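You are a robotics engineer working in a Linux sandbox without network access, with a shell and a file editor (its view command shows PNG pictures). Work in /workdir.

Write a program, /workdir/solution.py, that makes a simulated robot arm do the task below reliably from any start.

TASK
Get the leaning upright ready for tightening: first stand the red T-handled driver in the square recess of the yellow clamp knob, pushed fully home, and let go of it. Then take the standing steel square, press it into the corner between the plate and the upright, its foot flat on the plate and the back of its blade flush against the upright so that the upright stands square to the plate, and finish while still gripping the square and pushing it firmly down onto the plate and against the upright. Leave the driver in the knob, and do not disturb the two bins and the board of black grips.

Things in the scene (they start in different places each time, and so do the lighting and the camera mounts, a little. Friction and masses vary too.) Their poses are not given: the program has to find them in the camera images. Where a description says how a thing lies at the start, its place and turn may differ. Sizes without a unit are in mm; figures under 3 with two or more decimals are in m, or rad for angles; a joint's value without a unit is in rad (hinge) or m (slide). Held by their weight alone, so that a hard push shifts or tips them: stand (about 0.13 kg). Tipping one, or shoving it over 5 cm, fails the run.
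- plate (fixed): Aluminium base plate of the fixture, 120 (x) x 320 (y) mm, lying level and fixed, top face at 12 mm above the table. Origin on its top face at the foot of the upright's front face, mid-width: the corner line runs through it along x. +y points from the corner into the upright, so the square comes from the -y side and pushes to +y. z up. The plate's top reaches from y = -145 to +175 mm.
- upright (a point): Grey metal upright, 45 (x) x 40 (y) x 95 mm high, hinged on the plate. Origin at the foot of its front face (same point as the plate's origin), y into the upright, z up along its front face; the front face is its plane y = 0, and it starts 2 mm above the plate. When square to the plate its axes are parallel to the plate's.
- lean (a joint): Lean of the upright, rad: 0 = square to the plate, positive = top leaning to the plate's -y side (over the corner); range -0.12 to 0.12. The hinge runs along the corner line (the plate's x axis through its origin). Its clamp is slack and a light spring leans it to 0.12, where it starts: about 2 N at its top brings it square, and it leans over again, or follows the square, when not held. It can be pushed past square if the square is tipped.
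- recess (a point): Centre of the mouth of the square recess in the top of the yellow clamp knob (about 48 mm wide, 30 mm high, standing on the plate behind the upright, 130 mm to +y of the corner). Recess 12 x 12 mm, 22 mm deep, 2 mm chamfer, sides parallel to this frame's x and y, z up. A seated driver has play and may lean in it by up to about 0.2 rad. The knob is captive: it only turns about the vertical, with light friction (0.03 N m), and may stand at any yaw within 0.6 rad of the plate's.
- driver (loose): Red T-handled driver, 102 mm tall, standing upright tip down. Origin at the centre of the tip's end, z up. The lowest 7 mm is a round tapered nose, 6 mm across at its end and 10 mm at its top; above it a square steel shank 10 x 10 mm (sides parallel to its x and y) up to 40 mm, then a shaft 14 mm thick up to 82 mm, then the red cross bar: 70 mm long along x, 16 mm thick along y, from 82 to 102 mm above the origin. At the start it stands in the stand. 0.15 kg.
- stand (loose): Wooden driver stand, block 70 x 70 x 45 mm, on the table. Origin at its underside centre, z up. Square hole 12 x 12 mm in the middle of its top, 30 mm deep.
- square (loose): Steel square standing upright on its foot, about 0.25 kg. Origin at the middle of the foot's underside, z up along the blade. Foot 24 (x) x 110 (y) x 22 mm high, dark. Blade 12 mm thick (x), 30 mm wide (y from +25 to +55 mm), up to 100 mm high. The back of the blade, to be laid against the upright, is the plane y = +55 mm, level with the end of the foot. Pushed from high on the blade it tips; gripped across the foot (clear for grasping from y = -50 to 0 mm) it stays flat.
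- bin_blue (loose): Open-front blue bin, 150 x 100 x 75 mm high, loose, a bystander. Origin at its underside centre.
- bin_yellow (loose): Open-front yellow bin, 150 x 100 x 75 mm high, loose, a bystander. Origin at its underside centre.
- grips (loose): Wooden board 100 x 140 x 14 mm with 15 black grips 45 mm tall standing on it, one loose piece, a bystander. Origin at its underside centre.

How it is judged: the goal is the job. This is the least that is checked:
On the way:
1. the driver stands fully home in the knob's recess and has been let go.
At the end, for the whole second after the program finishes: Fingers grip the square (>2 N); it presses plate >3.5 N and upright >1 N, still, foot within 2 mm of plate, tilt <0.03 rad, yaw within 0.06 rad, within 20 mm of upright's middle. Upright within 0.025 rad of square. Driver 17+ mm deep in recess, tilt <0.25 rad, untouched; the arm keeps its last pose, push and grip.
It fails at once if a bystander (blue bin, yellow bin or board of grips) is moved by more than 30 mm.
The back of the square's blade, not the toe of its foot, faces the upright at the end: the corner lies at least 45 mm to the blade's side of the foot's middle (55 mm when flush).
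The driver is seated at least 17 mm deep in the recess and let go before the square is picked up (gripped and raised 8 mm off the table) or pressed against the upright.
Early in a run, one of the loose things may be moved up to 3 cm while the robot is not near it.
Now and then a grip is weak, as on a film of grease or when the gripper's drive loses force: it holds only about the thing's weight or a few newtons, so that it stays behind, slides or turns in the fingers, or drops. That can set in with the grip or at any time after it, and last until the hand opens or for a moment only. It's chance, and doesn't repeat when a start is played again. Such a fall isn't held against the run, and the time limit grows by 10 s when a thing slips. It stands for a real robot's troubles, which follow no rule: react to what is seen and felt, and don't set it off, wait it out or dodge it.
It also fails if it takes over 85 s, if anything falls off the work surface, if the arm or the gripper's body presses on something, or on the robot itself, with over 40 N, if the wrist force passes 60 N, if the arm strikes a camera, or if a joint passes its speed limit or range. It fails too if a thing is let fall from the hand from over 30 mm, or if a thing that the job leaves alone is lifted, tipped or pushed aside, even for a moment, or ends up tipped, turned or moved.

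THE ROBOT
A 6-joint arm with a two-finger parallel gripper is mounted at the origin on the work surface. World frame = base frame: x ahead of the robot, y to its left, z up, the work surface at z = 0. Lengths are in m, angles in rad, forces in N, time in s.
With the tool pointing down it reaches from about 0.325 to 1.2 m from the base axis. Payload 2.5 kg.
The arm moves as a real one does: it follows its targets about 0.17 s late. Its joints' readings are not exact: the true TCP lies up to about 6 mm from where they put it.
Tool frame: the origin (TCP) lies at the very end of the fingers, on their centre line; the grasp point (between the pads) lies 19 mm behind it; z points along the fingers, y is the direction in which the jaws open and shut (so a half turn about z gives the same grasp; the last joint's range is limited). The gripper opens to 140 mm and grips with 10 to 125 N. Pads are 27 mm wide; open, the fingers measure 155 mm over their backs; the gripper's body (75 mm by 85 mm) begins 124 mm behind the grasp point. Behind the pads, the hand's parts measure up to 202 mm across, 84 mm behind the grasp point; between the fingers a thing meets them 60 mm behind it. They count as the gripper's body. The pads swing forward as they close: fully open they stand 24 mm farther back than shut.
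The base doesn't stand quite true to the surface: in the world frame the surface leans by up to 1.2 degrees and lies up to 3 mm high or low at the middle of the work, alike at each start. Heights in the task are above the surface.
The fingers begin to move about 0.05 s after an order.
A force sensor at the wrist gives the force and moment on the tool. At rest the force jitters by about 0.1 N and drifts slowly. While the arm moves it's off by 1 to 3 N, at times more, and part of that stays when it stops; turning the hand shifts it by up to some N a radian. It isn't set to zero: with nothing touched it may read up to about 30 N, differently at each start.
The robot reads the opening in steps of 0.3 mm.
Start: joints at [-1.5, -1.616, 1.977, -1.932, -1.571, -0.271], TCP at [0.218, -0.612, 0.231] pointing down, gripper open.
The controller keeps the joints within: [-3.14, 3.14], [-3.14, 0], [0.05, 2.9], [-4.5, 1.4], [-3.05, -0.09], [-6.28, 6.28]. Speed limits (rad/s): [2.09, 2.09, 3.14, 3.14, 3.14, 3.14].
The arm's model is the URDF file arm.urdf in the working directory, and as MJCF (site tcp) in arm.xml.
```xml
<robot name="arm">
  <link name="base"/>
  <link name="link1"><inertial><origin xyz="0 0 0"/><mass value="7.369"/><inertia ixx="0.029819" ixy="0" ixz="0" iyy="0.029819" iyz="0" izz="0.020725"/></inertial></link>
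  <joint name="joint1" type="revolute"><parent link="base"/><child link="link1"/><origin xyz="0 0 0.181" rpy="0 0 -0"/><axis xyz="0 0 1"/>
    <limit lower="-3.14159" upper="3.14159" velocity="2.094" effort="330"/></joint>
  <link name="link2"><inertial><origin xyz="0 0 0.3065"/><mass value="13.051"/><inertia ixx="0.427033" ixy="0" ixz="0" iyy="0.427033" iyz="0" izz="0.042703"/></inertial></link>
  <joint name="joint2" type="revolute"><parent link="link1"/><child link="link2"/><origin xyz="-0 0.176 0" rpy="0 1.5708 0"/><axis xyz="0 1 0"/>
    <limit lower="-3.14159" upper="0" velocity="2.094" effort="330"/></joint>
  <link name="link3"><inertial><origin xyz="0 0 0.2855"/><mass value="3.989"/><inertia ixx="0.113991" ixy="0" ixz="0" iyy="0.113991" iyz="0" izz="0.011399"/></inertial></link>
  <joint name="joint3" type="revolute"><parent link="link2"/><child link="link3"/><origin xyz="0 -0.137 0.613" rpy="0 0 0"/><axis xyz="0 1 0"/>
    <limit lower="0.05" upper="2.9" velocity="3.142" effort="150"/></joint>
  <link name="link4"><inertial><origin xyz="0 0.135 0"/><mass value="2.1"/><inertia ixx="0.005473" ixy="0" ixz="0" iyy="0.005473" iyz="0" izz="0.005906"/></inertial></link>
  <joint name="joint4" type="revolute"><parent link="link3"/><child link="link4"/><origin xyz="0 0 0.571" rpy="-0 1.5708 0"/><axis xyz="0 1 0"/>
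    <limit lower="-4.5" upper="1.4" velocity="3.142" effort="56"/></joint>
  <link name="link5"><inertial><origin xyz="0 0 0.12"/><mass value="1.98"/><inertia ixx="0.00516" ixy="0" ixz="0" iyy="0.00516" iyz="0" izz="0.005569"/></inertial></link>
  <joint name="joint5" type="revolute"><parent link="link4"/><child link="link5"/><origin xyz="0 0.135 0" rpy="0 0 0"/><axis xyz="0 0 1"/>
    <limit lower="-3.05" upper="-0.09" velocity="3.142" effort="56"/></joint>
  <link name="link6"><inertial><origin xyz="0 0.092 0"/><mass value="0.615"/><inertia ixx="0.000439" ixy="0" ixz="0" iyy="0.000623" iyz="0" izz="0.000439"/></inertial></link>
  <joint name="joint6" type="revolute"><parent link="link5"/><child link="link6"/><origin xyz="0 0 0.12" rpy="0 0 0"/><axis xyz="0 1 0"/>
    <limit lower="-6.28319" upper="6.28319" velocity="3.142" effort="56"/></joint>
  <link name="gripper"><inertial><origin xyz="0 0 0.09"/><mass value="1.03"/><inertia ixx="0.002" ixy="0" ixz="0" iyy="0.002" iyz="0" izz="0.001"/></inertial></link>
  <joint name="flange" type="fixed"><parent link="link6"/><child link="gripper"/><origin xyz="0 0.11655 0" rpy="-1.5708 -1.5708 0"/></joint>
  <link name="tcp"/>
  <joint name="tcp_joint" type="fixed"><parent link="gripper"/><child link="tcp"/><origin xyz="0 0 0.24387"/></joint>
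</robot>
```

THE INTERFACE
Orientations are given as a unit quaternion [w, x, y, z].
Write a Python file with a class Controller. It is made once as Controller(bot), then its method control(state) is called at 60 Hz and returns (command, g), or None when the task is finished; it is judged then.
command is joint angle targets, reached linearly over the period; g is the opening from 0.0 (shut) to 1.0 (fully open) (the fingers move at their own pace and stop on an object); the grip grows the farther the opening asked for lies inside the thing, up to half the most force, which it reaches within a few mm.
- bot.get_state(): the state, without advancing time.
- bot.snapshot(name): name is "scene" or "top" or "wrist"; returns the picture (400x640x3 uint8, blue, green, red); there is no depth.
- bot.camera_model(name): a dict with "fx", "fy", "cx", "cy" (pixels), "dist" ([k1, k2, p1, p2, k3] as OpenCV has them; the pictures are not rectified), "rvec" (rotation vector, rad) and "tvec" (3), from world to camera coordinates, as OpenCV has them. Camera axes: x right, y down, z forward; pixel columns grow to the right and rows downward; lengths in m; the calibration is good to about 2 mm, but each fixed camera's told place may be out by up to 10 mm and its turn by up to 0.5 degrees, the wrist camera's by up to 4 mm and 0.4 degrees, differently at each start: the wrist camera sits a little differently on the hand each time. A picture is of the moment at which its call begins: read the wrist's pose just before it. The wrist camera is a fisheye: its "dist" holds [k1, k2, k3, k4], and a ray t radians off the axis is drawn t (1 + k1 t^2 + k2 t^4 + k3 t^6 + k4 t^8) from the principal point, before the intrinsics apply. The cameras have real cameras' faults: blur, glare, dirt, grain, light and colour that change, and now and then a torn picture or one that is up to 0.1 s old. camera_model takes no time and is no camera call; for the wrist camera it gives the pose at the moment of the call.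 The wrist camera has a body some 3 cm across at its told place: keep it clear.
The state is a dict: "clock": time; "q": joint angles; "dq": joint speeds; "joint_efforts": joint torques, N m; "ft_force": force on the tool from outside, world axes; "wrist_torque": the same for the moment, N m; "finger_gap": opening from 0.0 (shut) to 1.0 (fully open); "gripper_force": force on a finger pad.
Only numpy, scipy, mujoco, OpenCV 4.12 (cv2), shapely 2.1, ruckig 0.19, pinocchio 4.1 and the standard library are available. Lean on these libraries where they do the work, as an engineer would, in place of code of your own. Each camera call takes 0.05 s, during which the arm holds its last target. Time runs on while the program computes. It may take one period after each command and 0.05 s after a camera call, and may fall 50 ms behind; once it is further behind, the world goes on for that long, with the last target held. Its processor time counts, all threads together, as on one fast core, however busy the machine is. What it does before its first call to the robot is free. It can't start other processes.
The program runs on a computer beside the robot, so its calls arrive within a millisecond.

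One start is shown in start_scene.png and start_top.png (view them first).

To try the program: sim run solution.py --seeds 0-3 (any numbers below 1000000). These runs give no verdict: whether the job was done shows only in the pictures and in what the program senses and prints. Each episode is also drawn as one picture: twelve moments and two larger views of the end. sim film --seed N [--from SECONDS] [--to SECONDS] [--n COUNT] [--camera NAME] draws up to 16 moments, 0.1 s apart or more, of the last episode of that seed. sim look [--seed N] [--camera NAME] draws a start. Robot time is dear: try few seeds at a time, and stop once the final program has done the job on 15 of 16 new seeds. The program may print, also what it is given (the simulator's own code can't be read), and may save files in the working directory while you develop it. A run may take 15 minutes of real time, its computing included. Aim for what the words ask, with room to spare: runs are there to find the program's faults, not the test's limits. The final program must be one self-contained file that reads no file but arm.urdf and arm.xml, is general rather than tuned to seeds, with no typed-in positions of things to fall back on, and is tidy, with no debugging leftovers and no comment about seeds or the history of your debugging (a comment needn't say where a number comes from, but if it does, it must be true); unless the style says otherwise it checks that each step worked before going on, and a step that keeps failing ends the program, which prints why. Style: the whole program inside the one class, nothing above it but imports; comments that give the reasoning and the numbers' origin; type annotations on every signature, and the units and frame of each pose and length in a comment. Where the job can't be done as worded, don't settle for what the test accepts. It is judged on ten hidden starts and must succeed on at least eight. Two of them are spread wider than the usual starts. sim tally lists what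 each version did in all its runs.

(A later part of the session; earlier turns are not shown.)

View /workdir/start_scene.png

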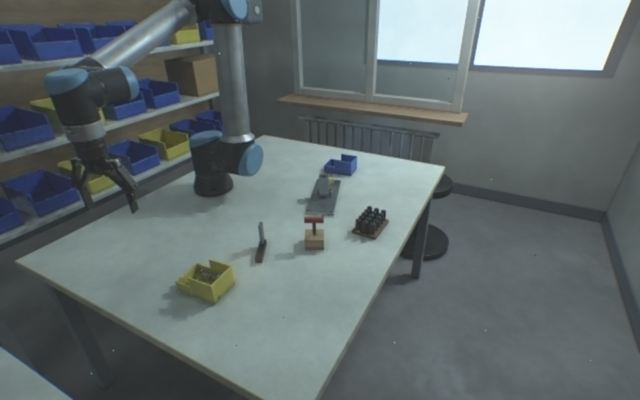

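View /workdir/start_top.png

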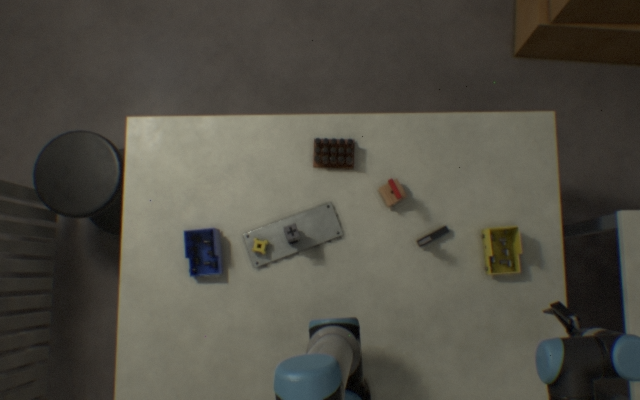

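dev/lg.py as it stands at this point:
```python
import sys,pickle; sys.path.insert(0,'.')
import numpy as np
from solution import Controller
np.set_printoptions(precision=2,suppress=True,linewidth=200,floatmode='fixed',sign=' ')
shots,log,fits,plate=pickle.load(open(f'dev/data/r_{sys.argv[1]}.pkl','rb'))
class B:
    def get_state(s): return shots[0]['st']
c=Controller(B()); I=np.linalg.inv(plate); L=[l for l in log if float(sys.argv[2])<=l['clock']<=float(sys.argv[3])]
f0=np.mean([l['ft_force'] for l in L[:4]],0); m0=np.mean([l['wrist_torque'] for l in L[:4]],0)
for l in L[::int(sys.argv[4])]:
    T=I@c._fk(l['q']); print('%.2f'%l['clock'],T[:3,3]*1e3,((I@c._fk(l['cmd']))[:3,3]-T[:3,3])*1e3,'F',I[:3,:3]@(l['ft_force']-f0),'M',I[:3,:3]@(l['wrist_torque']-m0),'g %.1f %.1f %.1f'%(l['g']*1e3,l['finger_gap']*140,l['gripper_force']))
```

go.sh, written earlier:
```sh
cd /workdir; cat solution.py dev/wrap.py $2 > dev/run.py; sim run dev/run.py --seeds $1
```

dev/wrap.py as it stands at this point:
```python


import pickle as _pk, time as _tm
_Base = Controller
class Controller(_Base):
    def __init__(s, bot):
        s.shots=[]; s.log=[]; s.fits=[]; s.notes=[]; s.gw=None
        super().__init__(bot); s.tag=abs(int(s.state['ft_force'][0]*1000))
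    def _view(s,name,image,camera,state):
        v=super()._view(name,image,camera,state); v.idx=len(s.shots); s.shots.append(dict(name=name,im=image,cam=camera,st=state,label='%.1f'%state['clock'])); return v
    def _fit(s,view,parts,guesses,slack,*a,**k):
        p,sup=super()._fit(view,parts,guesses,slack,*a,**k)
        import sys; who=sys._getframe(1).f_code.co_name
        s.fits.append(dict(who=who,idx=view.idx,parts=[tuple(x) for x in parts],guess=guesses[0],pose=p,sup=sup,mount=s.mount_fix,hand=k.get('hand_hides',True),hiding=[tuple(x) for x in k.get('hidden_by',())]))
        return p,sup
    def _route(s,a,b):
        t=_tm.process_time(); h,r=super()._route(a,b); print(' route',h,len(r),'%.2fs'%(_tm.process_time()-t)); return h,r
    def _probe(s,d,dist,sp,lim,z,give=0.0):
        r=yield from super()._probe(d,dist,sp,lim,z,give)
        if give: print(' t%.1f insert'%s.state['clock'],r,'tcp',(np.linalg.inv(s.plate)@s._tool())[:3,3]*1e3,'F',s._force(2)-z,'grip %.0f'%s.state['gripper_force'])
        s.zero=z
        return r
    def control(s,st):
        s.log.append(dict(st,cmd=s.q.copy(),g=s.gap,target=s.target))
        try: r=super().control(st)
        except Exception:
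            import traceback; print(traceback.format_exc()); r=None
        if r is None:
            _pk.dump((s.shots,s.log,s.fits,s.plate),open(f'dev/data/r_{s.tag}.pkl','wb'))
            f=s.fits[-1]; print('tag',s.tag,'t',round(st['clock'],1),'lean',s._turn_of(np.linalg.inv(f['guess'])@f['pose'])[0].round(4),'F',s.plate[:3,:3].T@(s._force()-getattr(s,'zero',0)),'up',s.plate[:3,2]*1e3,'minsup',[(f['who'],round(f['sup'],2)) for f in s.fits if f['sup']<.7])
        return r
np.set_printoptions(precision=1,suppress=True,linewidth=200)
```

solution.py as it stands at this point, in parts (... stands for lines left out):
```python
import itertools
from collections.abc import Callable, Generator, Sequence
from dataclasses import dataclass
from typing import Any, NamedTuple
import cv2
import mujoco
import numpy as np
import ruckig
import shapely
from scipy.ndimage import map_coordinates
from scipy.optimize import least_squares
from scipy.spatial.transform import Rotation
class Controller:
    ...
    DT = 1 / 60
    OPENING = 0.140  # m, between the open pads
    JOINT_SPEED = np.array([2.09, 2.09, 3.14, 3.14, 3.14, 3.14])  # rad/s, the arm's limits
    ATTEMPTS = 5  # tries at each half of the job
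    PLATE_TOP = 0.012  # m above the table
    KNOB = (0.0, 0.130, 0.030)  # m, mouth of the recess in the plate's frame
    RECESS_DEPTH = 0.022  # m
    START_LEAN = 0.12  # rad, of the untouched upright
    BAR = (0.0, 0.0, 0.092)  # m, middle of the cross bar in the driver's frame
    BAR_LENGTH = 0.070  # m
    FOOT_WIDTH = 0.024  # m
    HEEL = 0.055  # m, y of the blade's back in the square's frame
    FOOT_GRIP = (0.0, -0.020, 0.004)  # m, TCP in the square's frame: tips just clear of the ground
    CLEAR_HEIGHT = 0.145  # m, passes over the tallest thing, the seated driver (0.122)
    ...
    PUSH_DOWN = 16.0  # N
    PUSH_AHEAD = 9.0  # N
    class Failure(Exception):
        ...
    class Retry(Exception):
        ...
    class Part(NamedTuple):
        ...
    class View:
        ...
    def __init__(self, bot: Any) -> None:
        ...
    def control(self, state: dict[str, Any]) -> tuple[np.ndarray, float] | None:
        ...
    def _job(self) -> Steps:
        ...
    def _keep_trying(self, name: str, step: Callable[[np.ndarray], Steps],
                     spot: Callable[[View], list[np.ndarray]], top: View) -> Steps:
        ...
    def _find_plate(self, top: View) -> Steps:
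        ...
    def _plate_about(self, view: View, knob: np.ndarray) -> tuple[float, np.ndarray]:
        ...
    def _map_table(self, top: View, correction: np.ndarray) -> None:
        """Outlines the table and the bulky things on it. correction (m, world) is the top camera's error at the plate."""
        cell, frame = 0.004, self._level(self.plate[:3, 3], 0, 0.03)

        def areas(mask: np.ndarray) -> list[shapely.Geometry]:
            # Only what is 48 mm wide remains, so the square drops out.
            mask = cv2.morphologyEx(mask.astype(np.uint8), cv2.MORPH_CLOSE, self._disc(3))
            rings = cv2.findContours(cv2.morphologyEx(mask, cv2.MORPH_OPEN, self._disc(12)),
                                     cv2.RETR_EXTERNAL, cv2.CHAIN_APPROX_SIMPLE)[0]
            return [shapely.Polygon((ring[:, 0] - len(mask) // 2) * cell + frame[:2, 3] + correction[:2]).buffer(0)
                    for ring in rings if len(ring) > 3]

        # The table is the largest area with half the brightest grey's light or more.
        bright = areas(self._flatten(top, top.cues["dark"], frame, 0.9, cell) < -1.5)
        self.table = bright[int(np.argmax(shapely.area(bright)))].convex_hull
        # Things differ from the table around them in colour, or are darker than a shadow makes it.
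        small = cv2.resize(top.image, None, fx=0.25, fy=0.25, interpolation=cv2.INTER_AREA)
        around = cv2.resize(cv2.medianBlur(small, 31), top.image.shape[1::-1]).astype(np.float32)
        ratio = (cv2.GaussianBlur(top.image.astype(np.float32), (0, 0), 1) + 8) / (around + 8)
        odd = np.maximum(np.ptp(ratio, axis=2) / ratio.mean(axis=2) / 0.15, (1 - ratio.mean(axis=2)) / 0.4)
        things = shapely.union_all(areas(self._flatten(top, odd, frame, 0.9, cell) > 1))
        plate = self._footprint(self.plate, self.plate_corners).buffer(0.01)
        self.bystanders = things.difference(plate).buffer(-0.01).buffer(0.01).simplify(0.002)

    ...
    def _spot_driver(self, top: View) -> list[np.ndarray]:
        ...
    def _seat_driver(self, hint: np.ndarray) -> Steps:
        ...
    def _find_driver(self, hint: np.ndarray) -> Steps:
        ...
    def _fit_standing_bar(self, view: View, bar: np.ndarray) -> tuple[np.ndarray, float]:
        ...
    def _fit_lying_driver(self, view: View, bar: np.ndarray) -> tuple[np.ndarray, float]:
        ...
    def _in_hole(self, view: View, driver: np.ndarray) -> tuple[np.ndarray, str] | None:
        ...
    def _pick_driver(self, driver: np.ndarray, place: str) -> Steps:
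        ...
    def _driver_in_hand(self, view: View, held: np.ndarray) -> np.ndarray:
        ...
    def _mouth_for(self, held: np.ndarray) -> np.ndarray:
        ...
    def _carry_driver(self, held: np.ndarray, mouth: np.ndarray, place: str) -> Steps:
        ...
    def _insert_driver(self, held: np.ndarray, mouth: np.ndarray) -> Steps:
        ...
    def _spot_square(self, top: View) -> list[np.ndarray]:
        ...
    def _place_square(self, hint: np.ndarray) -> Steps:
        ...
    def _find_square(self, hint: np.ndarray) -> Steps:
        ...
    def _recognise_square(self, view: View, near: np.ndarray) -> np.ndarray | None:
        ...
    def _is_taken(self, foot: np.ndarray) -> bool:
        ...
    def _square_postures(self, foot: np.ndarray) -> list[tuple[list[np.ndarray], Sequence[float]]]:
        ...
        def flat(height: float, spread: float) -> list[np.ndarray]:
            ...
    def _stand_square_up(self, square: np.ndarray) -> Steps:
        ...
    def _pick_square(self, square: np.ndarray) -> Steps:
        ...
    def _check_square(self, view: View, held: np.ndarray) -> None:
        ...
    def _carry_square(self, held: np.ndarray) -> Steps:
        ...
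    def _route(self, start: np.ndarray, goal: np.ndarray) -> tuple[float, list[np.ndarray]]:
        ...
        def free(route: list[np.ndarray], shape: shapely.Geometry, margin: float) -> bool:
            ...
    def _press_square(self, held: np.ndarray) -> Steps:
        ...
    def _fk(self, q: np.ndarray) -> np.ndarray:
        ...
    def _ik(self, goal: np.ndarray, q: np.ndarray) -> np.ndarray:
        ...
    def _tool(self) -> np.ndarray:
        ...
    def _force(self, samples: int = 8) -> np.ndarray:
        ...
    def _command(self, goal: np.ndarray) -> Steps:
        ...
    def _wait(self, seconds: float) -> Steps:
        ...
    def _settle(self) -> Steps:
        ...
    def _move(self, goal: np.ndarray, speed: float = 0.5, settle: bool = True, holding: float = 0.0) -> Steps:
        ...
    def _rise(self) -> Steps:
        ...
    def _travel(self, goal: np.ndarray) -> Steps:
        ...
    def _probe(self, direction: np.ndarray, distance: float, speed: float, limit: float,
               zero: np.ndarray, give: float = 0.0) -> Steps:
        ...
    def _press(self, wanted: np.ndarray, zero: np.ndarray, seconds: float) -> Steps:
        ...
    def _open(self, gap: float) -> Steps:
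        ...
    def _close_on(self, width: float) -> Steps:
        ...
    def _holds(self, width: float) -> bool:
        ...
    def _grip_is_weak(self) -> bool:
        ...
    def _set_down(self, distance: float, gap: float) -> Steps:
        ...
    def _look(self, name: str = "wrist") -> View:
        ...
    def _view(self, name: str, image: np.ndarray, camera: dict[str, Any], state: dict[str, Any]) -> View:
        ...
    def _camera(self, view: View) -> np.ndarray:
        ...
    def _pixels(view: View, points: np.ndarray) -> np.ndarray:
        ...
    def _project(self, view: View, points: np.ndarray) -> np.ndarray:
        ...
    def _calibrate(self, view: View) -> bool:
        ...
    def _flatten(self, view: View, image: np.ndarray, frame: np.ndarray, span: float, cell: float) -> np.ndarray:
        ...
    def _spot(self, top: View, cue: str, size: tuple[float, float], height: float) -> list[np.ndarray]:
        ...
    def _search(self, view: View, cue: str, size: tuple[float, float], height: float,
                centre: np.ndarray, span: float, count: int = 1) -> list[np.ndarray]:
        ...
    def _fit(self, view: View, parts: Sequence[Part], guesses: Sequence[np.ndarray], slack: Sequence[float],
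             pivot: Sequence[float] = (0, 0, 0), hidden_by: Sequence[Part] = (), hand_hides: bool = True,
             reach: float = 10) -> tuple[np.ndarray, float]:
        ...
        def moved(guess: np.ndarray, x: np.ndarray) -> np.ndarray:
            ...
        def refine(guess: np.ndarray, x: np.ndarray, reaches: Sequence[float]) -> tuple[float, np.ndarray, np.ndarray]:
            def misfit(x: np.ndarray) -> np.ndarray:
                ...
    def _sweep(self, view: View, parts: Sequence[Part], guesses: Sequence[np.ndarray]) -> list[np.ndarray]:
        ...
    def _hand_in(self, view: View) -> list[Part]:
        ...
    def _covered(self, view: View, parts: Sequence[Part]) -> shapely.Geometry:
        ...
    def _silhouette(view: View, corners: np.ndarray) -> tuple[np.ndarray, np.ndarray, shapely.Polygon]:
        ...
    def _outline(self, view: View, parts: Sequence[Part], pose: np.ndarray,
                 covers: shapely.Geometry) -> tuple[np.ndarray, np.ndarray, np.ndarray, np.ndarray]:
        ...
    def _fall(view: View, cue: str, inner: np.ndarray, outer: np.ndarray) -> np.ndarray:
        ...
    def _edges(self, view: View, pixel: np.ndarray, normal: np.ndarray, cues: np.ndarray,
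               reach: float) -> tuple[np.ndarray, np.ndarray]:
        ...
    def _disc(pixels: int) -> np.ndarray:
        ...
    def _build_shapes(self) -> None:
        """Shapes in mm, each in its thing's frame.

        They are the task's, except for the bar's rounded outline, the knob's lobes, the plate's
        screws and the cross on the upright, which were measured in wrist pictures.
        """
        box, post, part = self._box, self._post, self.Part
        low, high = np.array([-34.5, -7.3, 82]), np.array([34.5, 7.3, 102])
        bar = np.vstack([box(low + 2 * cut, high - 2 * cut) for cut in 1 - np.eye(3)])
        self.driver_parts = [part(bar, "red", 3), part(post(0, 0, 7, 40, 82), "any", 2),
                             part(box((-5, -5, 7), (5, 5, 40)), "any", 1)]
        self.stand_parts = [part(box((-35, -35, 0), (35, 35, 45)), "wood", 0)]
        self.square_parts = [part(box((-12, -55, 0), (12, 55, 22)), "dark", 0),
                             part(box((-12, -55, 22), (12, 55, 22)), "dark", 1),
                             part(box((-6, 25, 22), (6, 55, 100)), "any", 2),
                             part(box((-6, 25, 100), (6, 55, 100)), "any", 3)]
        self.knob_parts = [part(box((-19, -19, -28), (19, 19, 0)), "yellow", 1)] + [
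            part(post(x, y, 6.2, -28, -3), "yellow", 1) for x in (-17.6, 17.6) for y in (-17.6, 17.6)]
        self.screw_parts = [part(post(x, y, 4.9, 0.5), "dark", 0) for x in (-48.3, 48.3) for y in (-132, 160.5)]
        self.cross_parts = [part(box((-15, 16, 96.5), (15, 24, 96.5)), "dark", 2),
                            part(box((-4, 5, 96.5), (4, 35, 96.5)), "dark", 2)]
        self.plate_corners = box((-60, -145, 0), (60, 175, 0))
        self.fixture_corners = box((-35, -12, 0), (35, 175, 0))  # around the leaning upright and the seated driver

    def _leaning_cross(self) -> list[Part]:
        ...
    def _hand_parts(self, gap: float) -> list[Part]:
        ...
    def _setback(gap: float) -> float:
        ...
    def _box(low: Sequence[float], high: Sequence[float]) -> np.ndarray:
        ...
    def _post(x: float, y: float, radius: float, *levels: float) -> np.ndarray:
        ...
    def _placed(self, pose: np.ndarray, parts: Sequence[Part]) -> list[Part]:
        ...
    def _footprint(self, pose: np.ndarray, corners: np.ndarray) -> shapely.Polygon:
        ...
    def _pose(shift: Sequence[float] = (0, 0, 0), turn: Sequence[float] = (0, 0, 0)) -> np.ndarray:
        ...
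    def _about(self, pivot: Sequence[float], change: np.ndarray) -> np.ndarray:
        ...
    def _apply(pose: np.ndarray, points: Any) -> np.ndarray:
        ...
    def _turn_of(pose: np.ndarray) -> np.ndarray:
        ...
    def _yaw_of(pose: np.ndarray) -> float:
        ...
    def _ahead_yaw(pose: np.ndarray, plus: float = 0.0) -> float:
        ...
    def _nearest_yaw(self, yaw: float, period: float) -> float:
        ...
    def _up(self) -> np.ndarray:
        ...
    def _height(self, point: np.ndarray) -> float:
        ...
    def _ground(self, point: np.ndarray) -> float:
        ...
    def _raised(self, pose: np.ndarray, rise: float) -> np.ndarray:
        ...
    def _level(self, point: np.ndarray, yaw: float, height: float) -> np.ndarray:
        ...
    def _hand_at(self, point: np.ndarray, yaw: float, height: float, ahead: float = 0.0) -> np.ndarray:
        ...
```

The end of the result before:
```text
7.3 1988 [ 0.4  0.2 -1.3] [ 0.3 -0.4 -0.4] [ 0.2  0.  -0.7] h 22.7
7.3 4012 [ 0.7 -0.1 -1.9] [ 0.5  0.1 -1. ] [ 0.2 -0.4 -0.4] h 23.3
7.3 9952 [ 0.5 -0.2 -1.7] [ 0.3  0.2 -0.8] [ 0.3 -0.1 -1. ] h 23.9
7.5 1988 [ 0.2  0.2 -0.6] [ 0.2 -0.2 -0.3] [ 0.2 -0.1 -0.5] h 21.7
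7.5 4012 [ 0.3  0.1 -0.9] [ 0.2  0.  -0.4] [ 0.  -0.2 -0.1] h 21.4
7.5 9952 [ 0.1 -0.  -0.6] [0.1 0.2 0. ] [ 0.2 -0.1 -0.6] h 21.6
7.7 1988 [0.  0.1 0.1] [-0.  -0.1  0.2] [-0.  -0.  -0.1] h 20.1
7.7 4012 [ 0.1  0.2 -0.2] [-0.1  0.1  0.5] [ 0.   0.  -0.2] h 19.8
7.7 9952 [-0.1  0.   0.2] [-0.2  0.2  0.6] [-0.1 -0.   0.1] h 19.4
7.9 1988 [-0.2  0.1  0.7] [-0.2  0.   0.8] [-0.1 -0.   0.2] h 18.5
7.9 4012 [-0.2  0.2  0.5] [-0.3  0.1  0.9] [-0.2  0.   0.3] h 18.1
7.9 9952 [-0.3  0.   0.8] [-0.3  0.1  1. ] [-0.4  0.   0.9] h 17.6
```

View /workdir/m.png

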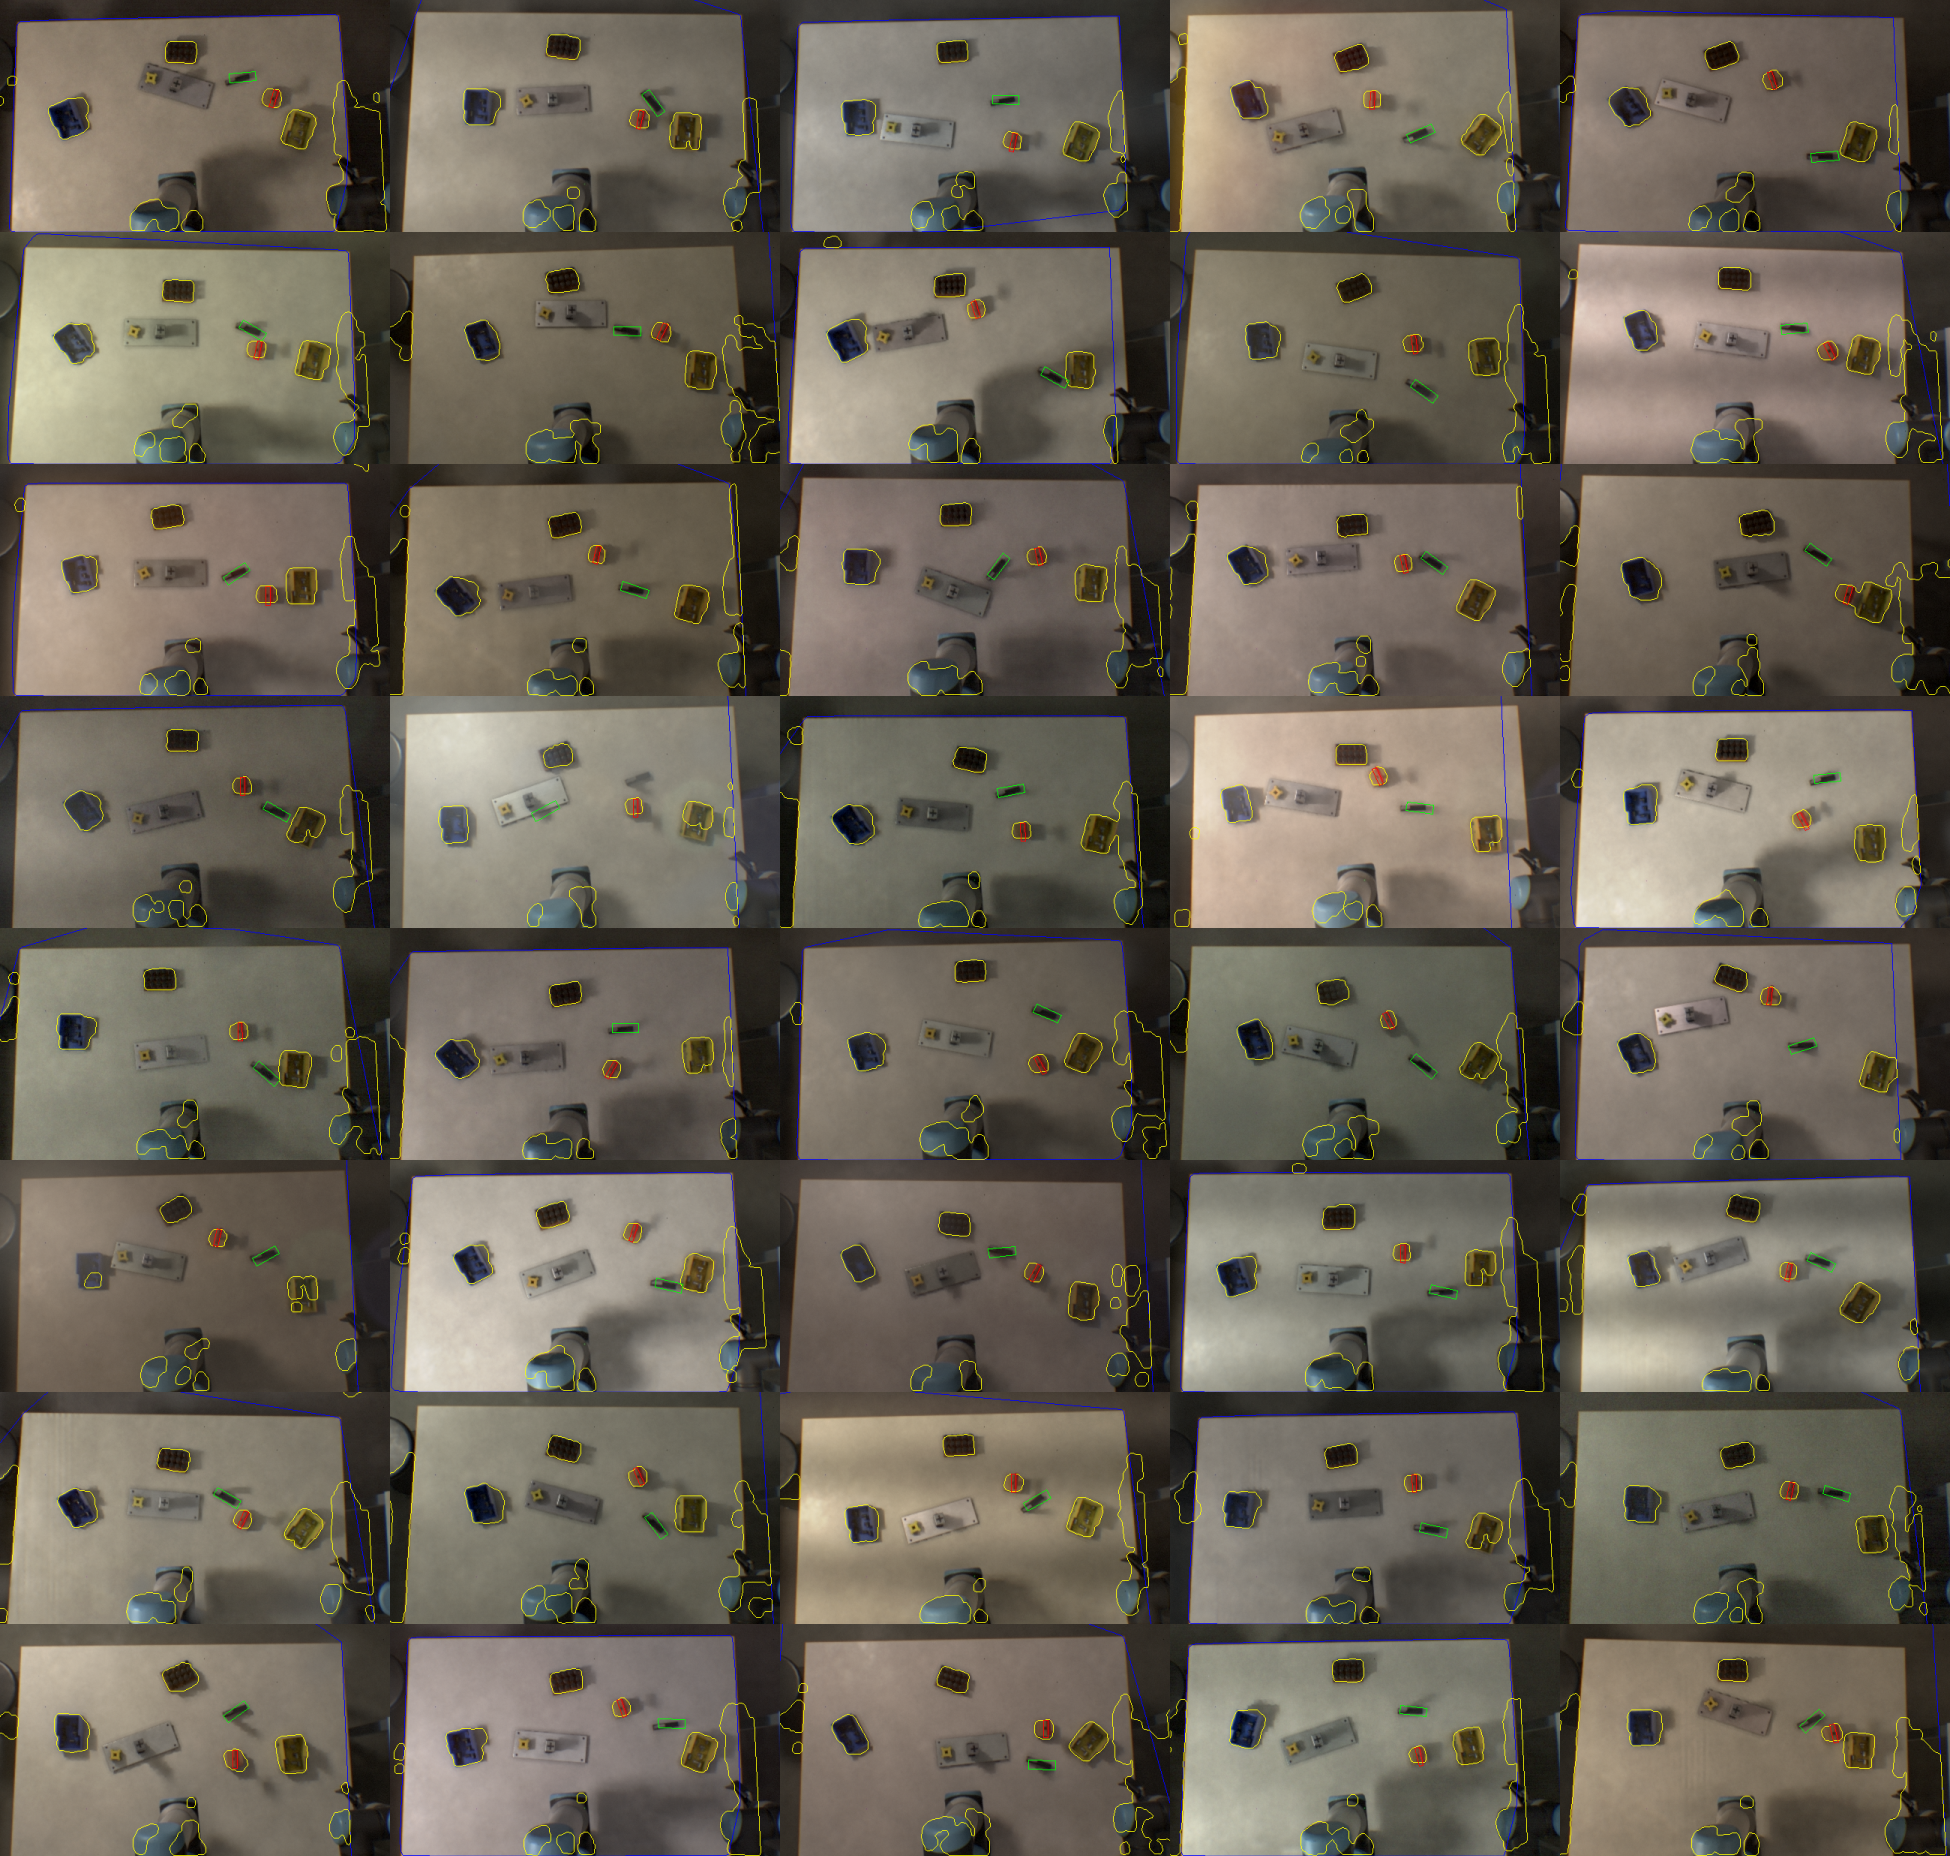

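```bash
cd /workdir; sed -i 's/-34.5, -7.3, 82/-34.6, -7.7, 82/; s/34.5, 7.3, 102/34.6, 7.7, 102/; s/frame, 0.9, cell) < -1.5)/frame, 0.9, cell) < -1.62)/; s/with half the brightest grey.s light or more/with at least 0.6 of the brightest grey'"'"'s light/' solution.py; sed -i "s/if f\['sup'\]<.7\]/if f['sup']<.75 and f['who']!='_recognise_square']/" dev/wrap.py; bash dev/go.sh 6-11
```

```text
seed 6: ran (39.12 s, 0.73 s of it while the program computed)
  peaks (forces smoothed over 0.04 s; joint_speed as a share of its limit): {'wrist_N': 16.05, 'joint_speed': 0.5}
  printed:
     t18.3 insert False tcp [  0.6 131.2  77.7] F [-0.6 -0.   4.6] grip 31
     route 0.022 1 0.04s
    Done: the driver is seated and the square is pressed into the corner.
    tag 4491 t 37.8 lean -0.0025 F [-0.8 -8.7 15.4] up [ -1.2 -13.5 999.9] minsup [('_pick_square', 0.72), ('_check_square', 0.75)]
seed 7: ran (38.17 s, 0.58 s of it while the program computed)
  peaks (forces smoothed over 0.04 s; joint_speed as a share of its limit): {'wrist_N': 16.05, 'joint_speed': 0.55}
  printed:
     t17.9 insert True tcp [  0.8 130.7  82.4] F [-1.7 -0.2  9.6] grip 64
     route 0.022 1 0.03s
    Done: the driver is seated and the square is pressed into the corner.
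    tag 2377 t 36.9 lean -0.0027 F [-0.7 -8.7 15.4] up [ -4.2 -12.9 999.9] minsup []
seed 8: ran (39.63 s, 0.75 s of it while the program computed)
  peaks (forces smoothed over 0.04 s; joint_speed as a share of its limit): {'wrist_N': 16.03, 'joint_speed': 0.62}
  printed:
     t18.6 insert True tcp [  0.4 132.5  78.8] F [-1.7 -0.6  9.2] grip 64
     route 0.022 1 0.03s
    Done: the driver is seated and the square is pressed into the corner.
    tag 156 t 38.3 lean -0.0021 F [-0.8 -8.8 15.5] up [ -4.9 -18.4 999.8] minsup []
seed 9: ran (39.37 s, 0.73 s of it while the program computed)
  peaks (forces smoothed over 0.04 s; joint_speed as a share of its limit): {'wrist_N': 16.28, 'joint_speed': 0.52}
  printed:
     t18.1 insert True tcp [  0.2 130.2  80.2] F [-2.  -1.4 10.2] grip 65
     route 0.022 1 0.04s
    Done: the driver is seated and the square is pressed into the corner.
    tag 4448 t 38.1 lean -0.0018 F [-0.2 -8.8 14.7] up [ -0.6 -19.2 999.8] minsup [('_in_hole', 0.66), ('_check_square', 0.75)]
seed 10: stopped at 41.51 s: the force at the wrist passed 60 N (41.51 s, 1.99 s of it while the program computed)
  peaks (forces smoothed over 0.04 s; joint_speed as a share of its limit): {'wrist_N': 61.56, 'joint_speed': 0.71}
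  printed:
     t17.7 insert True tcp [  0.1 131.   81.8] F [-3.2  0.8 11.5] grip 65
    pressing the square home: the thing is not where it was expected
     route 0.022 1 0.03s
seed 11: ran (43.88 s, 1.32 s of it while the program computed)
  peaks (forces smoothed over 0.04 s; joint_speed as a share of its limit): {'wrist_N': 17.97, 'joint_speed': 0.73}
  printed:
     t17.6 insert True tcp [  0.2 131.7  83.4] F [-1.6 -0.7  9.4] grip 64
     route 0.022 2 0.21s
    Done: the driver is seated and the square is pressed into the corner.
    tag 6653 t 42.6 lean -0.0025 F [-2.  -9.3 17.4] up [ -9.2 -14.6 999.9] minsup [('_find_plate', 0.69), ('_check_square', 0.72), ('_check_square', 0.73)]
seed 6 drawn, picture: /workdir/pics/film_15_6.png
seed 7 drawn, picture: /workdir/pics/film_15_7.png
seed 8 drawn, picture: /workdir/pics/film_15_8.png
seed 9 drawn, picture: /workdir/pics/film_15_9.png
seed 10 drawn, picture: /workdir/pics/film_15_10.png
seed 11 drawn, picture: /workdir/pics/film_15_11.png
6 run
```

```bash
cd /workdir; sim film --seed 10 --from 35 --to 41.5 --n 16 --camera wrist; ls -t dev/data | head -3; python3 dev/fits.py 6653
```

View /workdir/pics/film_15_10.png

View /workdir/m.png

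```text
picture: /workdir/pics/part_0_10.png
r_6653.pkl
r_2377.pkl
r_4491.pkl
(1, '_calibrate', 4) 0.1 sup 1.00 n 116 d [-3.9  1.  -1.6] [-0.1 -0.   1.7] h 246.2
(2, '_calibrate', 4) 3.0 sup 1.00 n 116 d [-0.1 -0.   0.2] [-0.   0.   0.8] h 200.4
(2, '_find_plate', 6) 3.0 sup 1.00 n 86 d [ 0.5  0.8 -0.8] [16.8 -3.9  3.4] h 12.0
(2, '_find_plate', 5) 3.0 sup 0.69 n 65 d [ 0.2  0.5 -0. ] [  -0.     0.  1163.1] h 42.0
(3, '_fit_standing_bar', 1) 5.2 sup 1.00 n 83 d [-0.7  7.  -4.7] [57.3  0.8 10.8] h 12.3
(3, '_in_hole', 1) 5.2 sup 0.85 n 104 d [-1.9  3.2  0.3] [-0.  -0.  13.3] h 0.3
(4, '_pick_driver', 2) 8.4 sup 0.94 n 96 d [ 0.4 -0.2 -0.1] [ 7.7 -1.2  0.7] h 15.2
(5, '_driver_in_hand', 3) 9.4 sup 0.94 n 105 d [-0.3  1.6 -0.8] [14.6  0.9  0.4] h 29.7
(6, '_driver_in_hand', 3) 13.9 sup 0.95 n 105 d [-0.9  1.4 -0.6] [13.6  5.8 -0.9] h 55.3
(6, '_insert_driver', 9) 13.9 sup 0.88 n 81 d [-0.1  1.6  0. ] [-0. -0. -0.] h 12.0
(7, '_driver_in_hand', 3) 17.8 sup 0.96 n 106 d [ 0.3  0.  -0.4] [-1.8 -2.8 -0.2] h 20.9
(8, '_fit_standing_bar', 1) 19.4 sup 0.95 n 86 d [-0.7 -5.4  2.9] [-48.1  11.3  33. ] h 19.9
(9, '_recognise_square', 4) 23.0 sup 0.24 n 201 d [ 0.5 -6.4  6.1] [-96.2   7.2  15.6] h 13.9
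(10, '_recognise_square', 4) 25.7 sup 0.92 n 152 d [-3.8  0.5  0. ] [ -0.   -0.  -93.2] h 0.0
(11, '_pick_square', 4) 27.9 sup 0.87 n 225 d [-0.3  0.9 -1.3] [-0.   0.  -0.6] h -1.3
(12, '_pick_square', 4) 30.7 sup 0.77 n 226 d [ 0.4  0.1 -0.9] [-0.  -2.6  0.3] h -2.2
(13, '_check_square', 4) 32.1 sup 0.79 n 221 d [ 0.1 -0.9 -0.7] [-9.9 -0.5 -1.8] h 21.1
(14, '_check_square', 4) 36.3 sup 0.72 n 220 d [ 0.1 -0.9 -0.3] [-12.5  -0.5  -0.8] h 16.6
(14, '_press_square', 2) 36.3 sup 0.99 n 114 d [-1.5 -0.4 -0. ] [-0. -0. -0.] h 12.0
(15, '_check_square', 4) 42.3 sup 0.73 n 229 d [ 0.3 -2.2 -2. ] [-16.1   0.3  -0.9] h 11.1
(15, '_press_square', 2) 42.3 sup 0.96 n 128 d [ 0. -0. -0.] [-2.5  0.  -0. ] h 12.0
up [ -9.2 -14.6 999.9]
```

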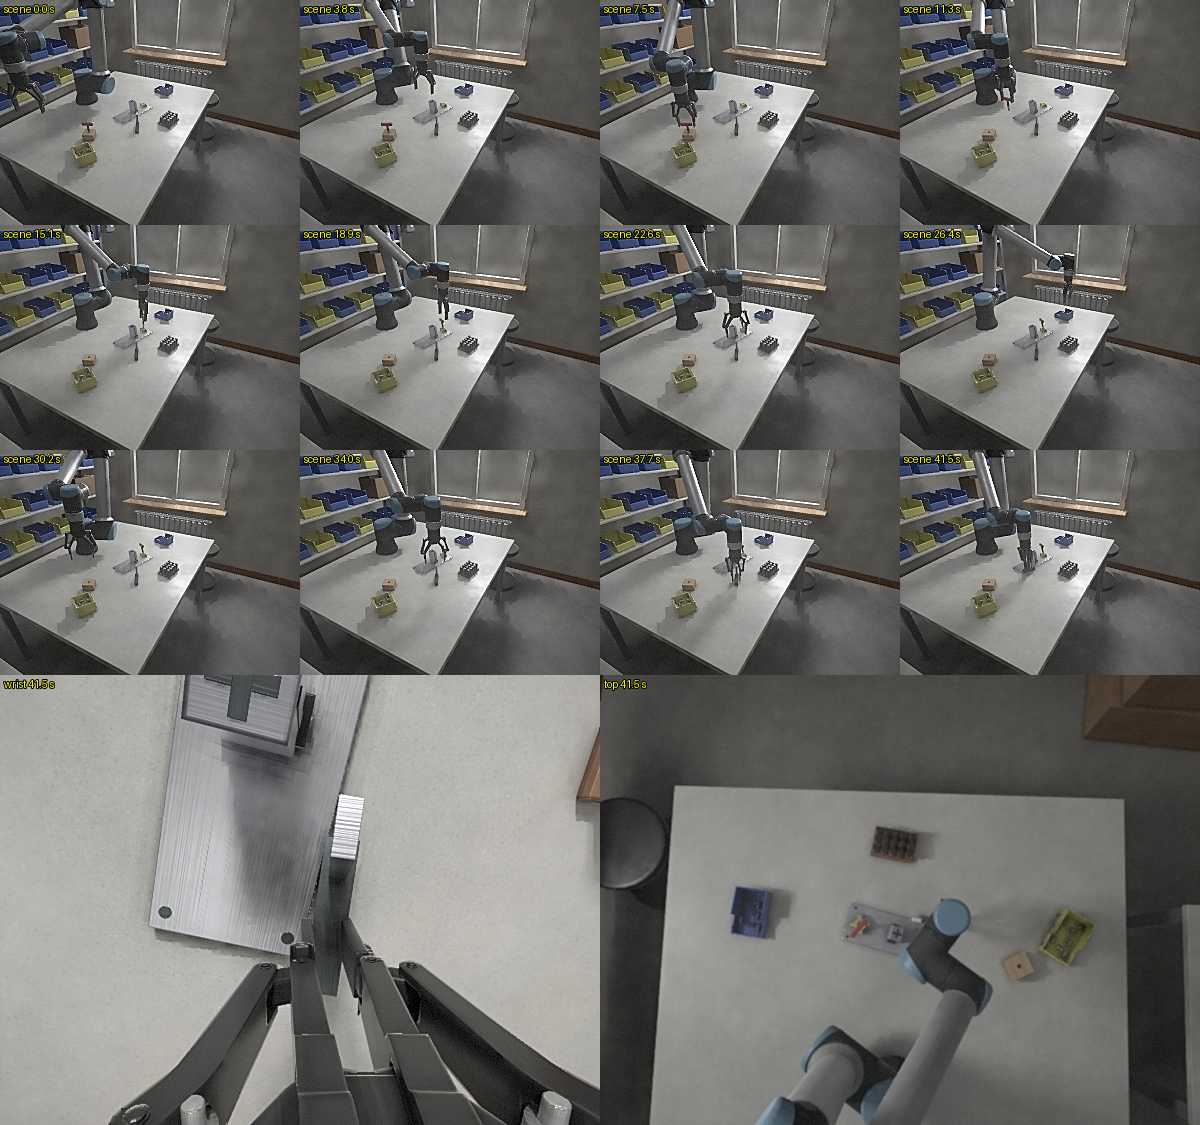

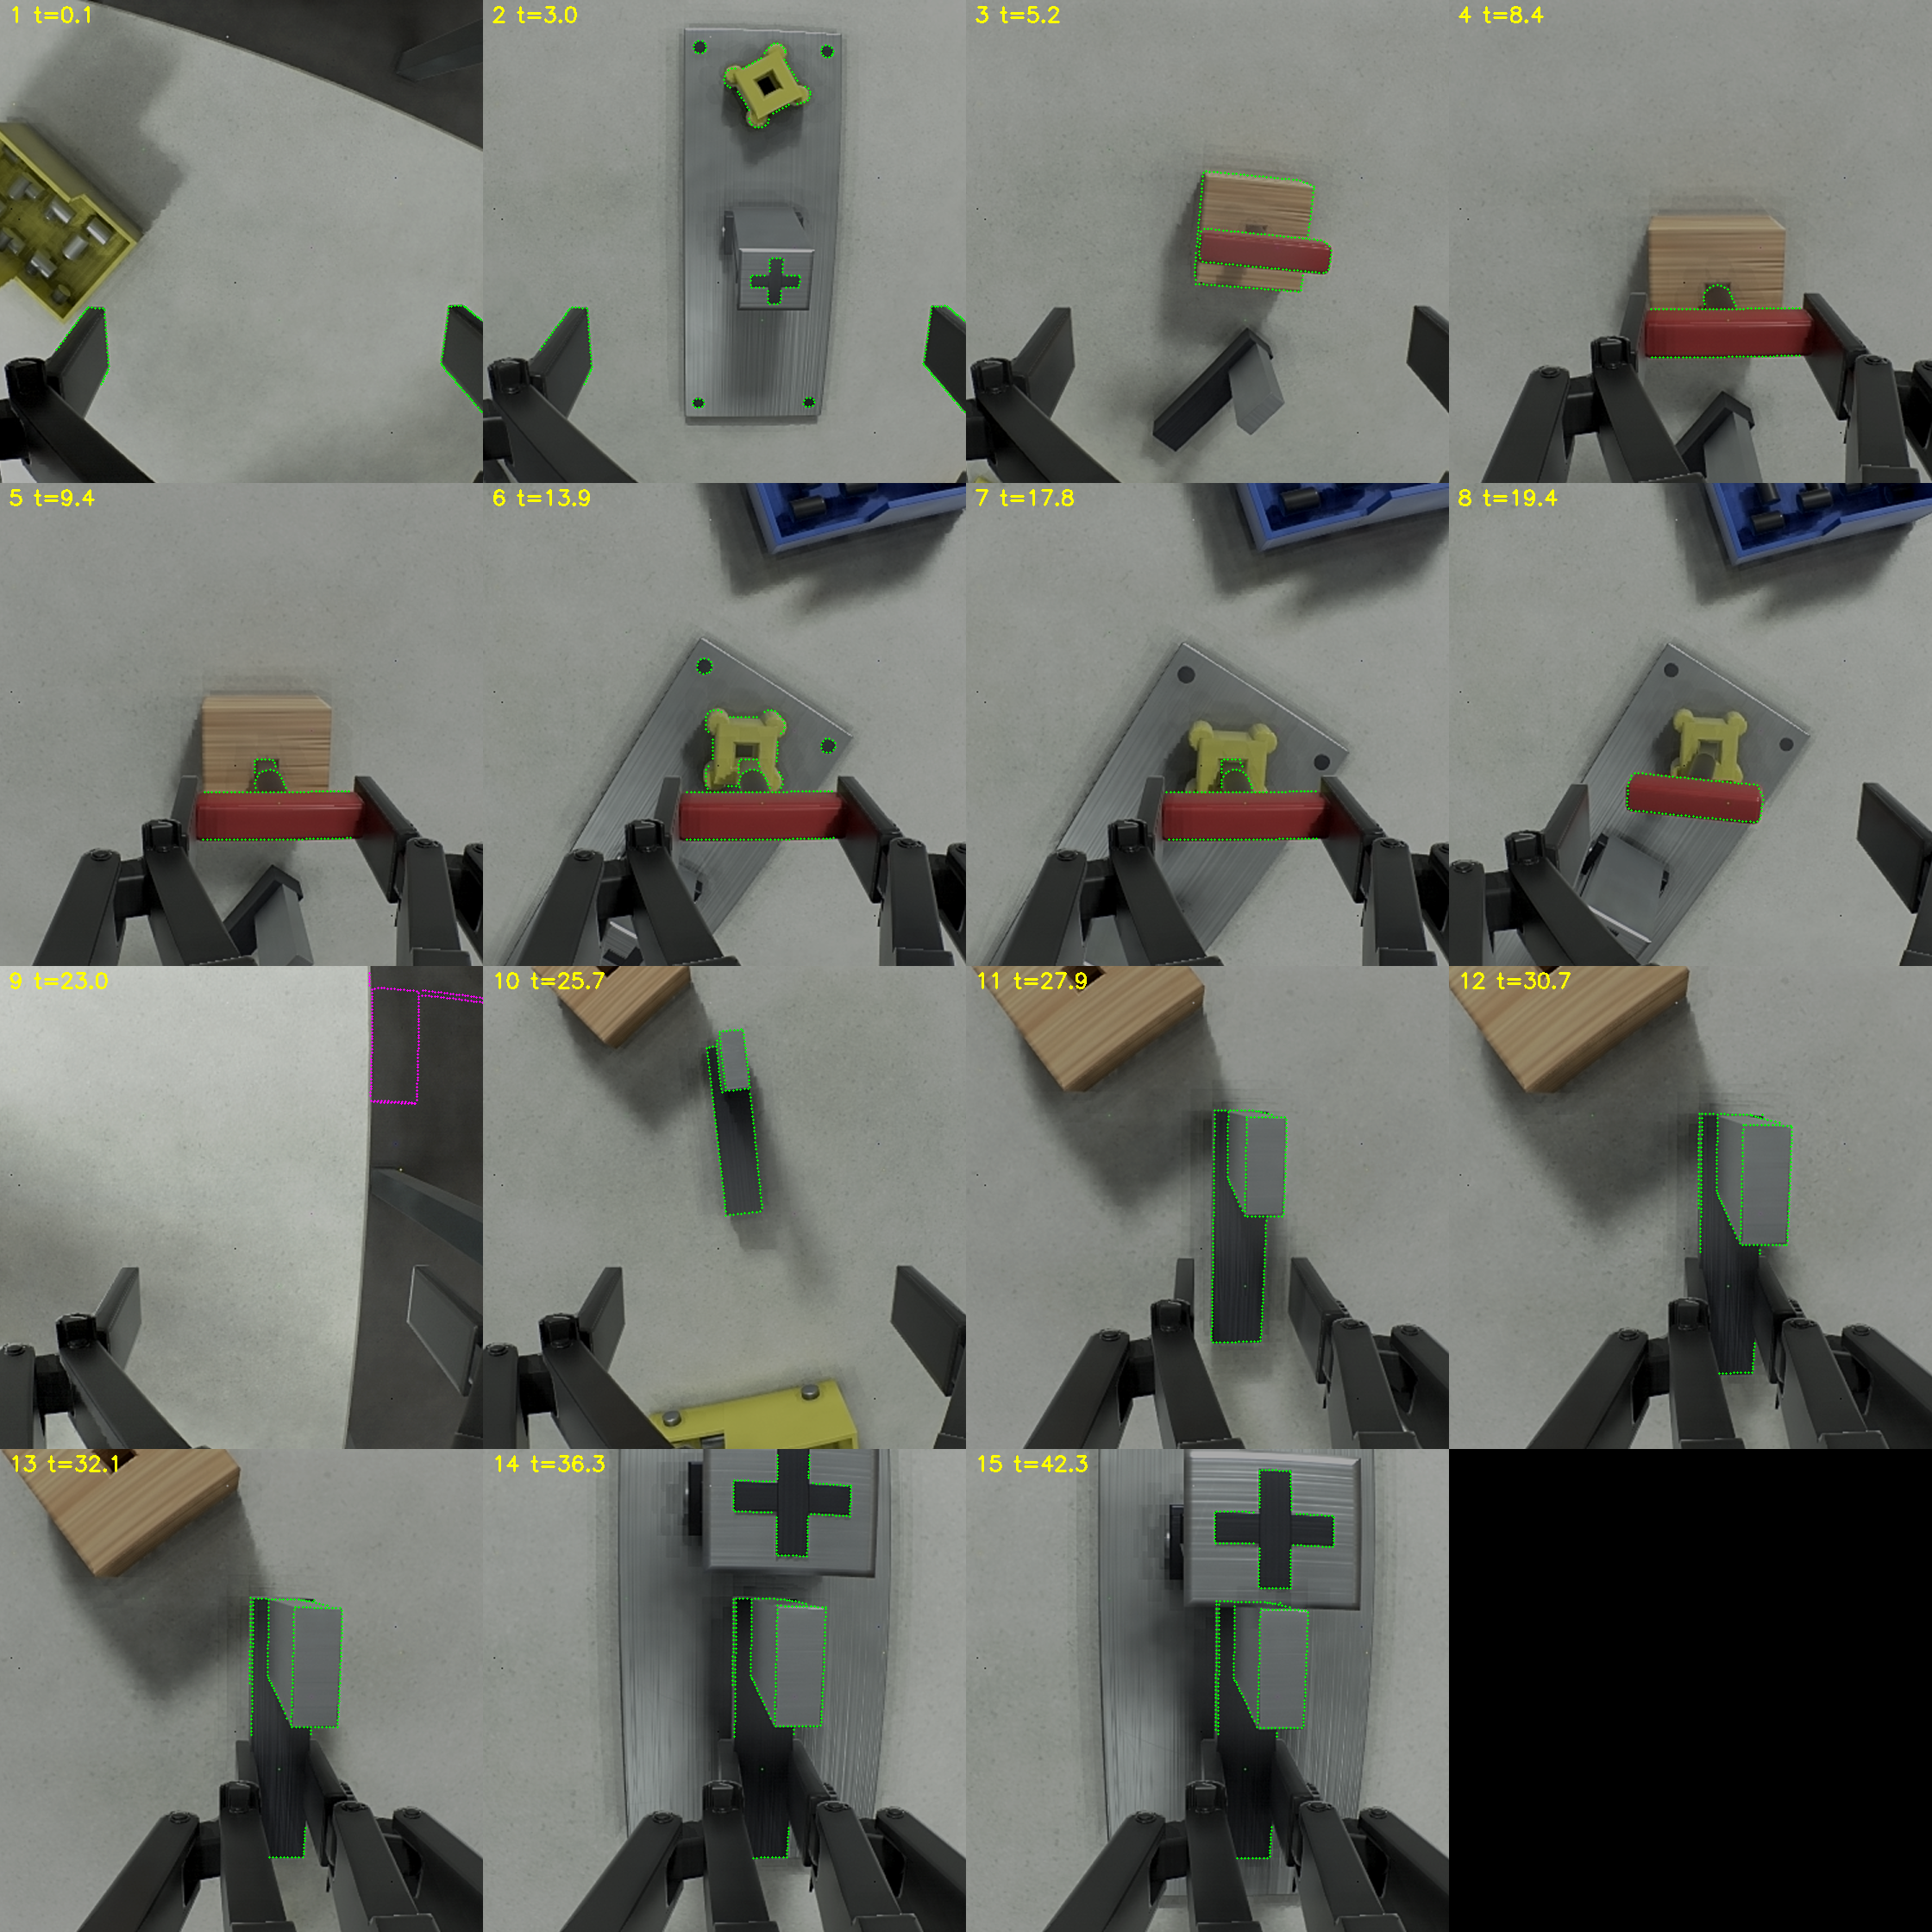

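View /workdir/pics/part_0_10.png

```bash
cd /workdir; sim film --seed 10 --from 40.5 --to 41.5 --n 10 --camera wrist; sim look --seed 10 --camera top; python3 dev/lg.py 4491 7 20 20 | cut -c1-20,40-200 | awk '{print $1,$NF}' | paste -s
```

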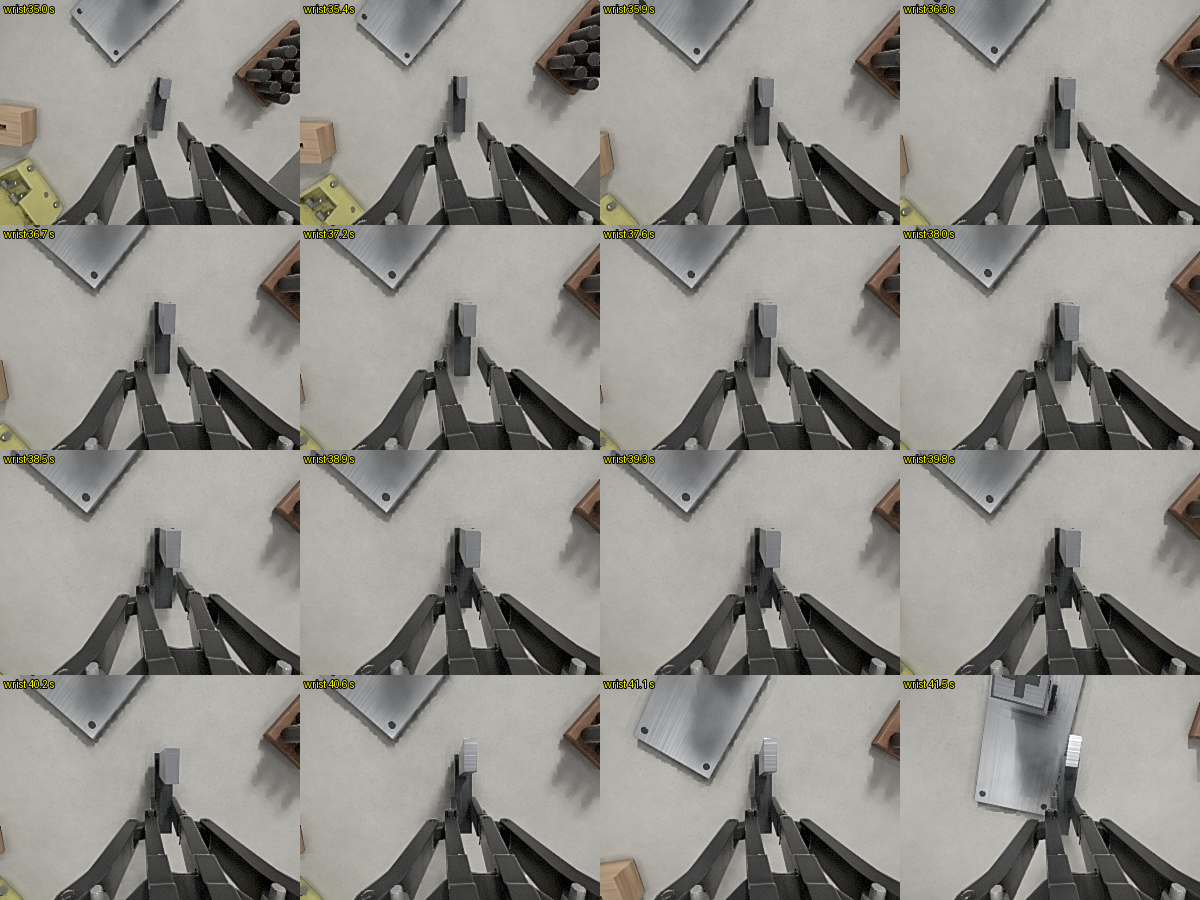

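```text
picture: /workdir/pics/part_1_10.png
picture: /workdir/pics/look_48.png
7.01 0.0	7.34 0.0	7.67 0.0	8.01 5.5	8.49 62.6	8.82 63.6	9.16 63.6	9.64 63.6	9.97 31.0	10.31 30.9	10.64 30.9	10.97 30.9	11.31 30.9	11.64 30.9	11.97 30.9	12.31 30.9	12.64 30.9	12.97 30.9	13.31 30.9	13.64 30.9	14.12 30.9	14.46 30.9	14.79 30.9	15.12 30.9	15.46 30.9	15.79 30.9	16.12 30.9	16.46 30.9	16.79 30.9	17.12 30.9	17.46 30.9	17.79 30.8	18.12 30.9	18.61 30.9	18.94 0.0	19.27 0.0	19.61 0.0	19.94 0.0
```

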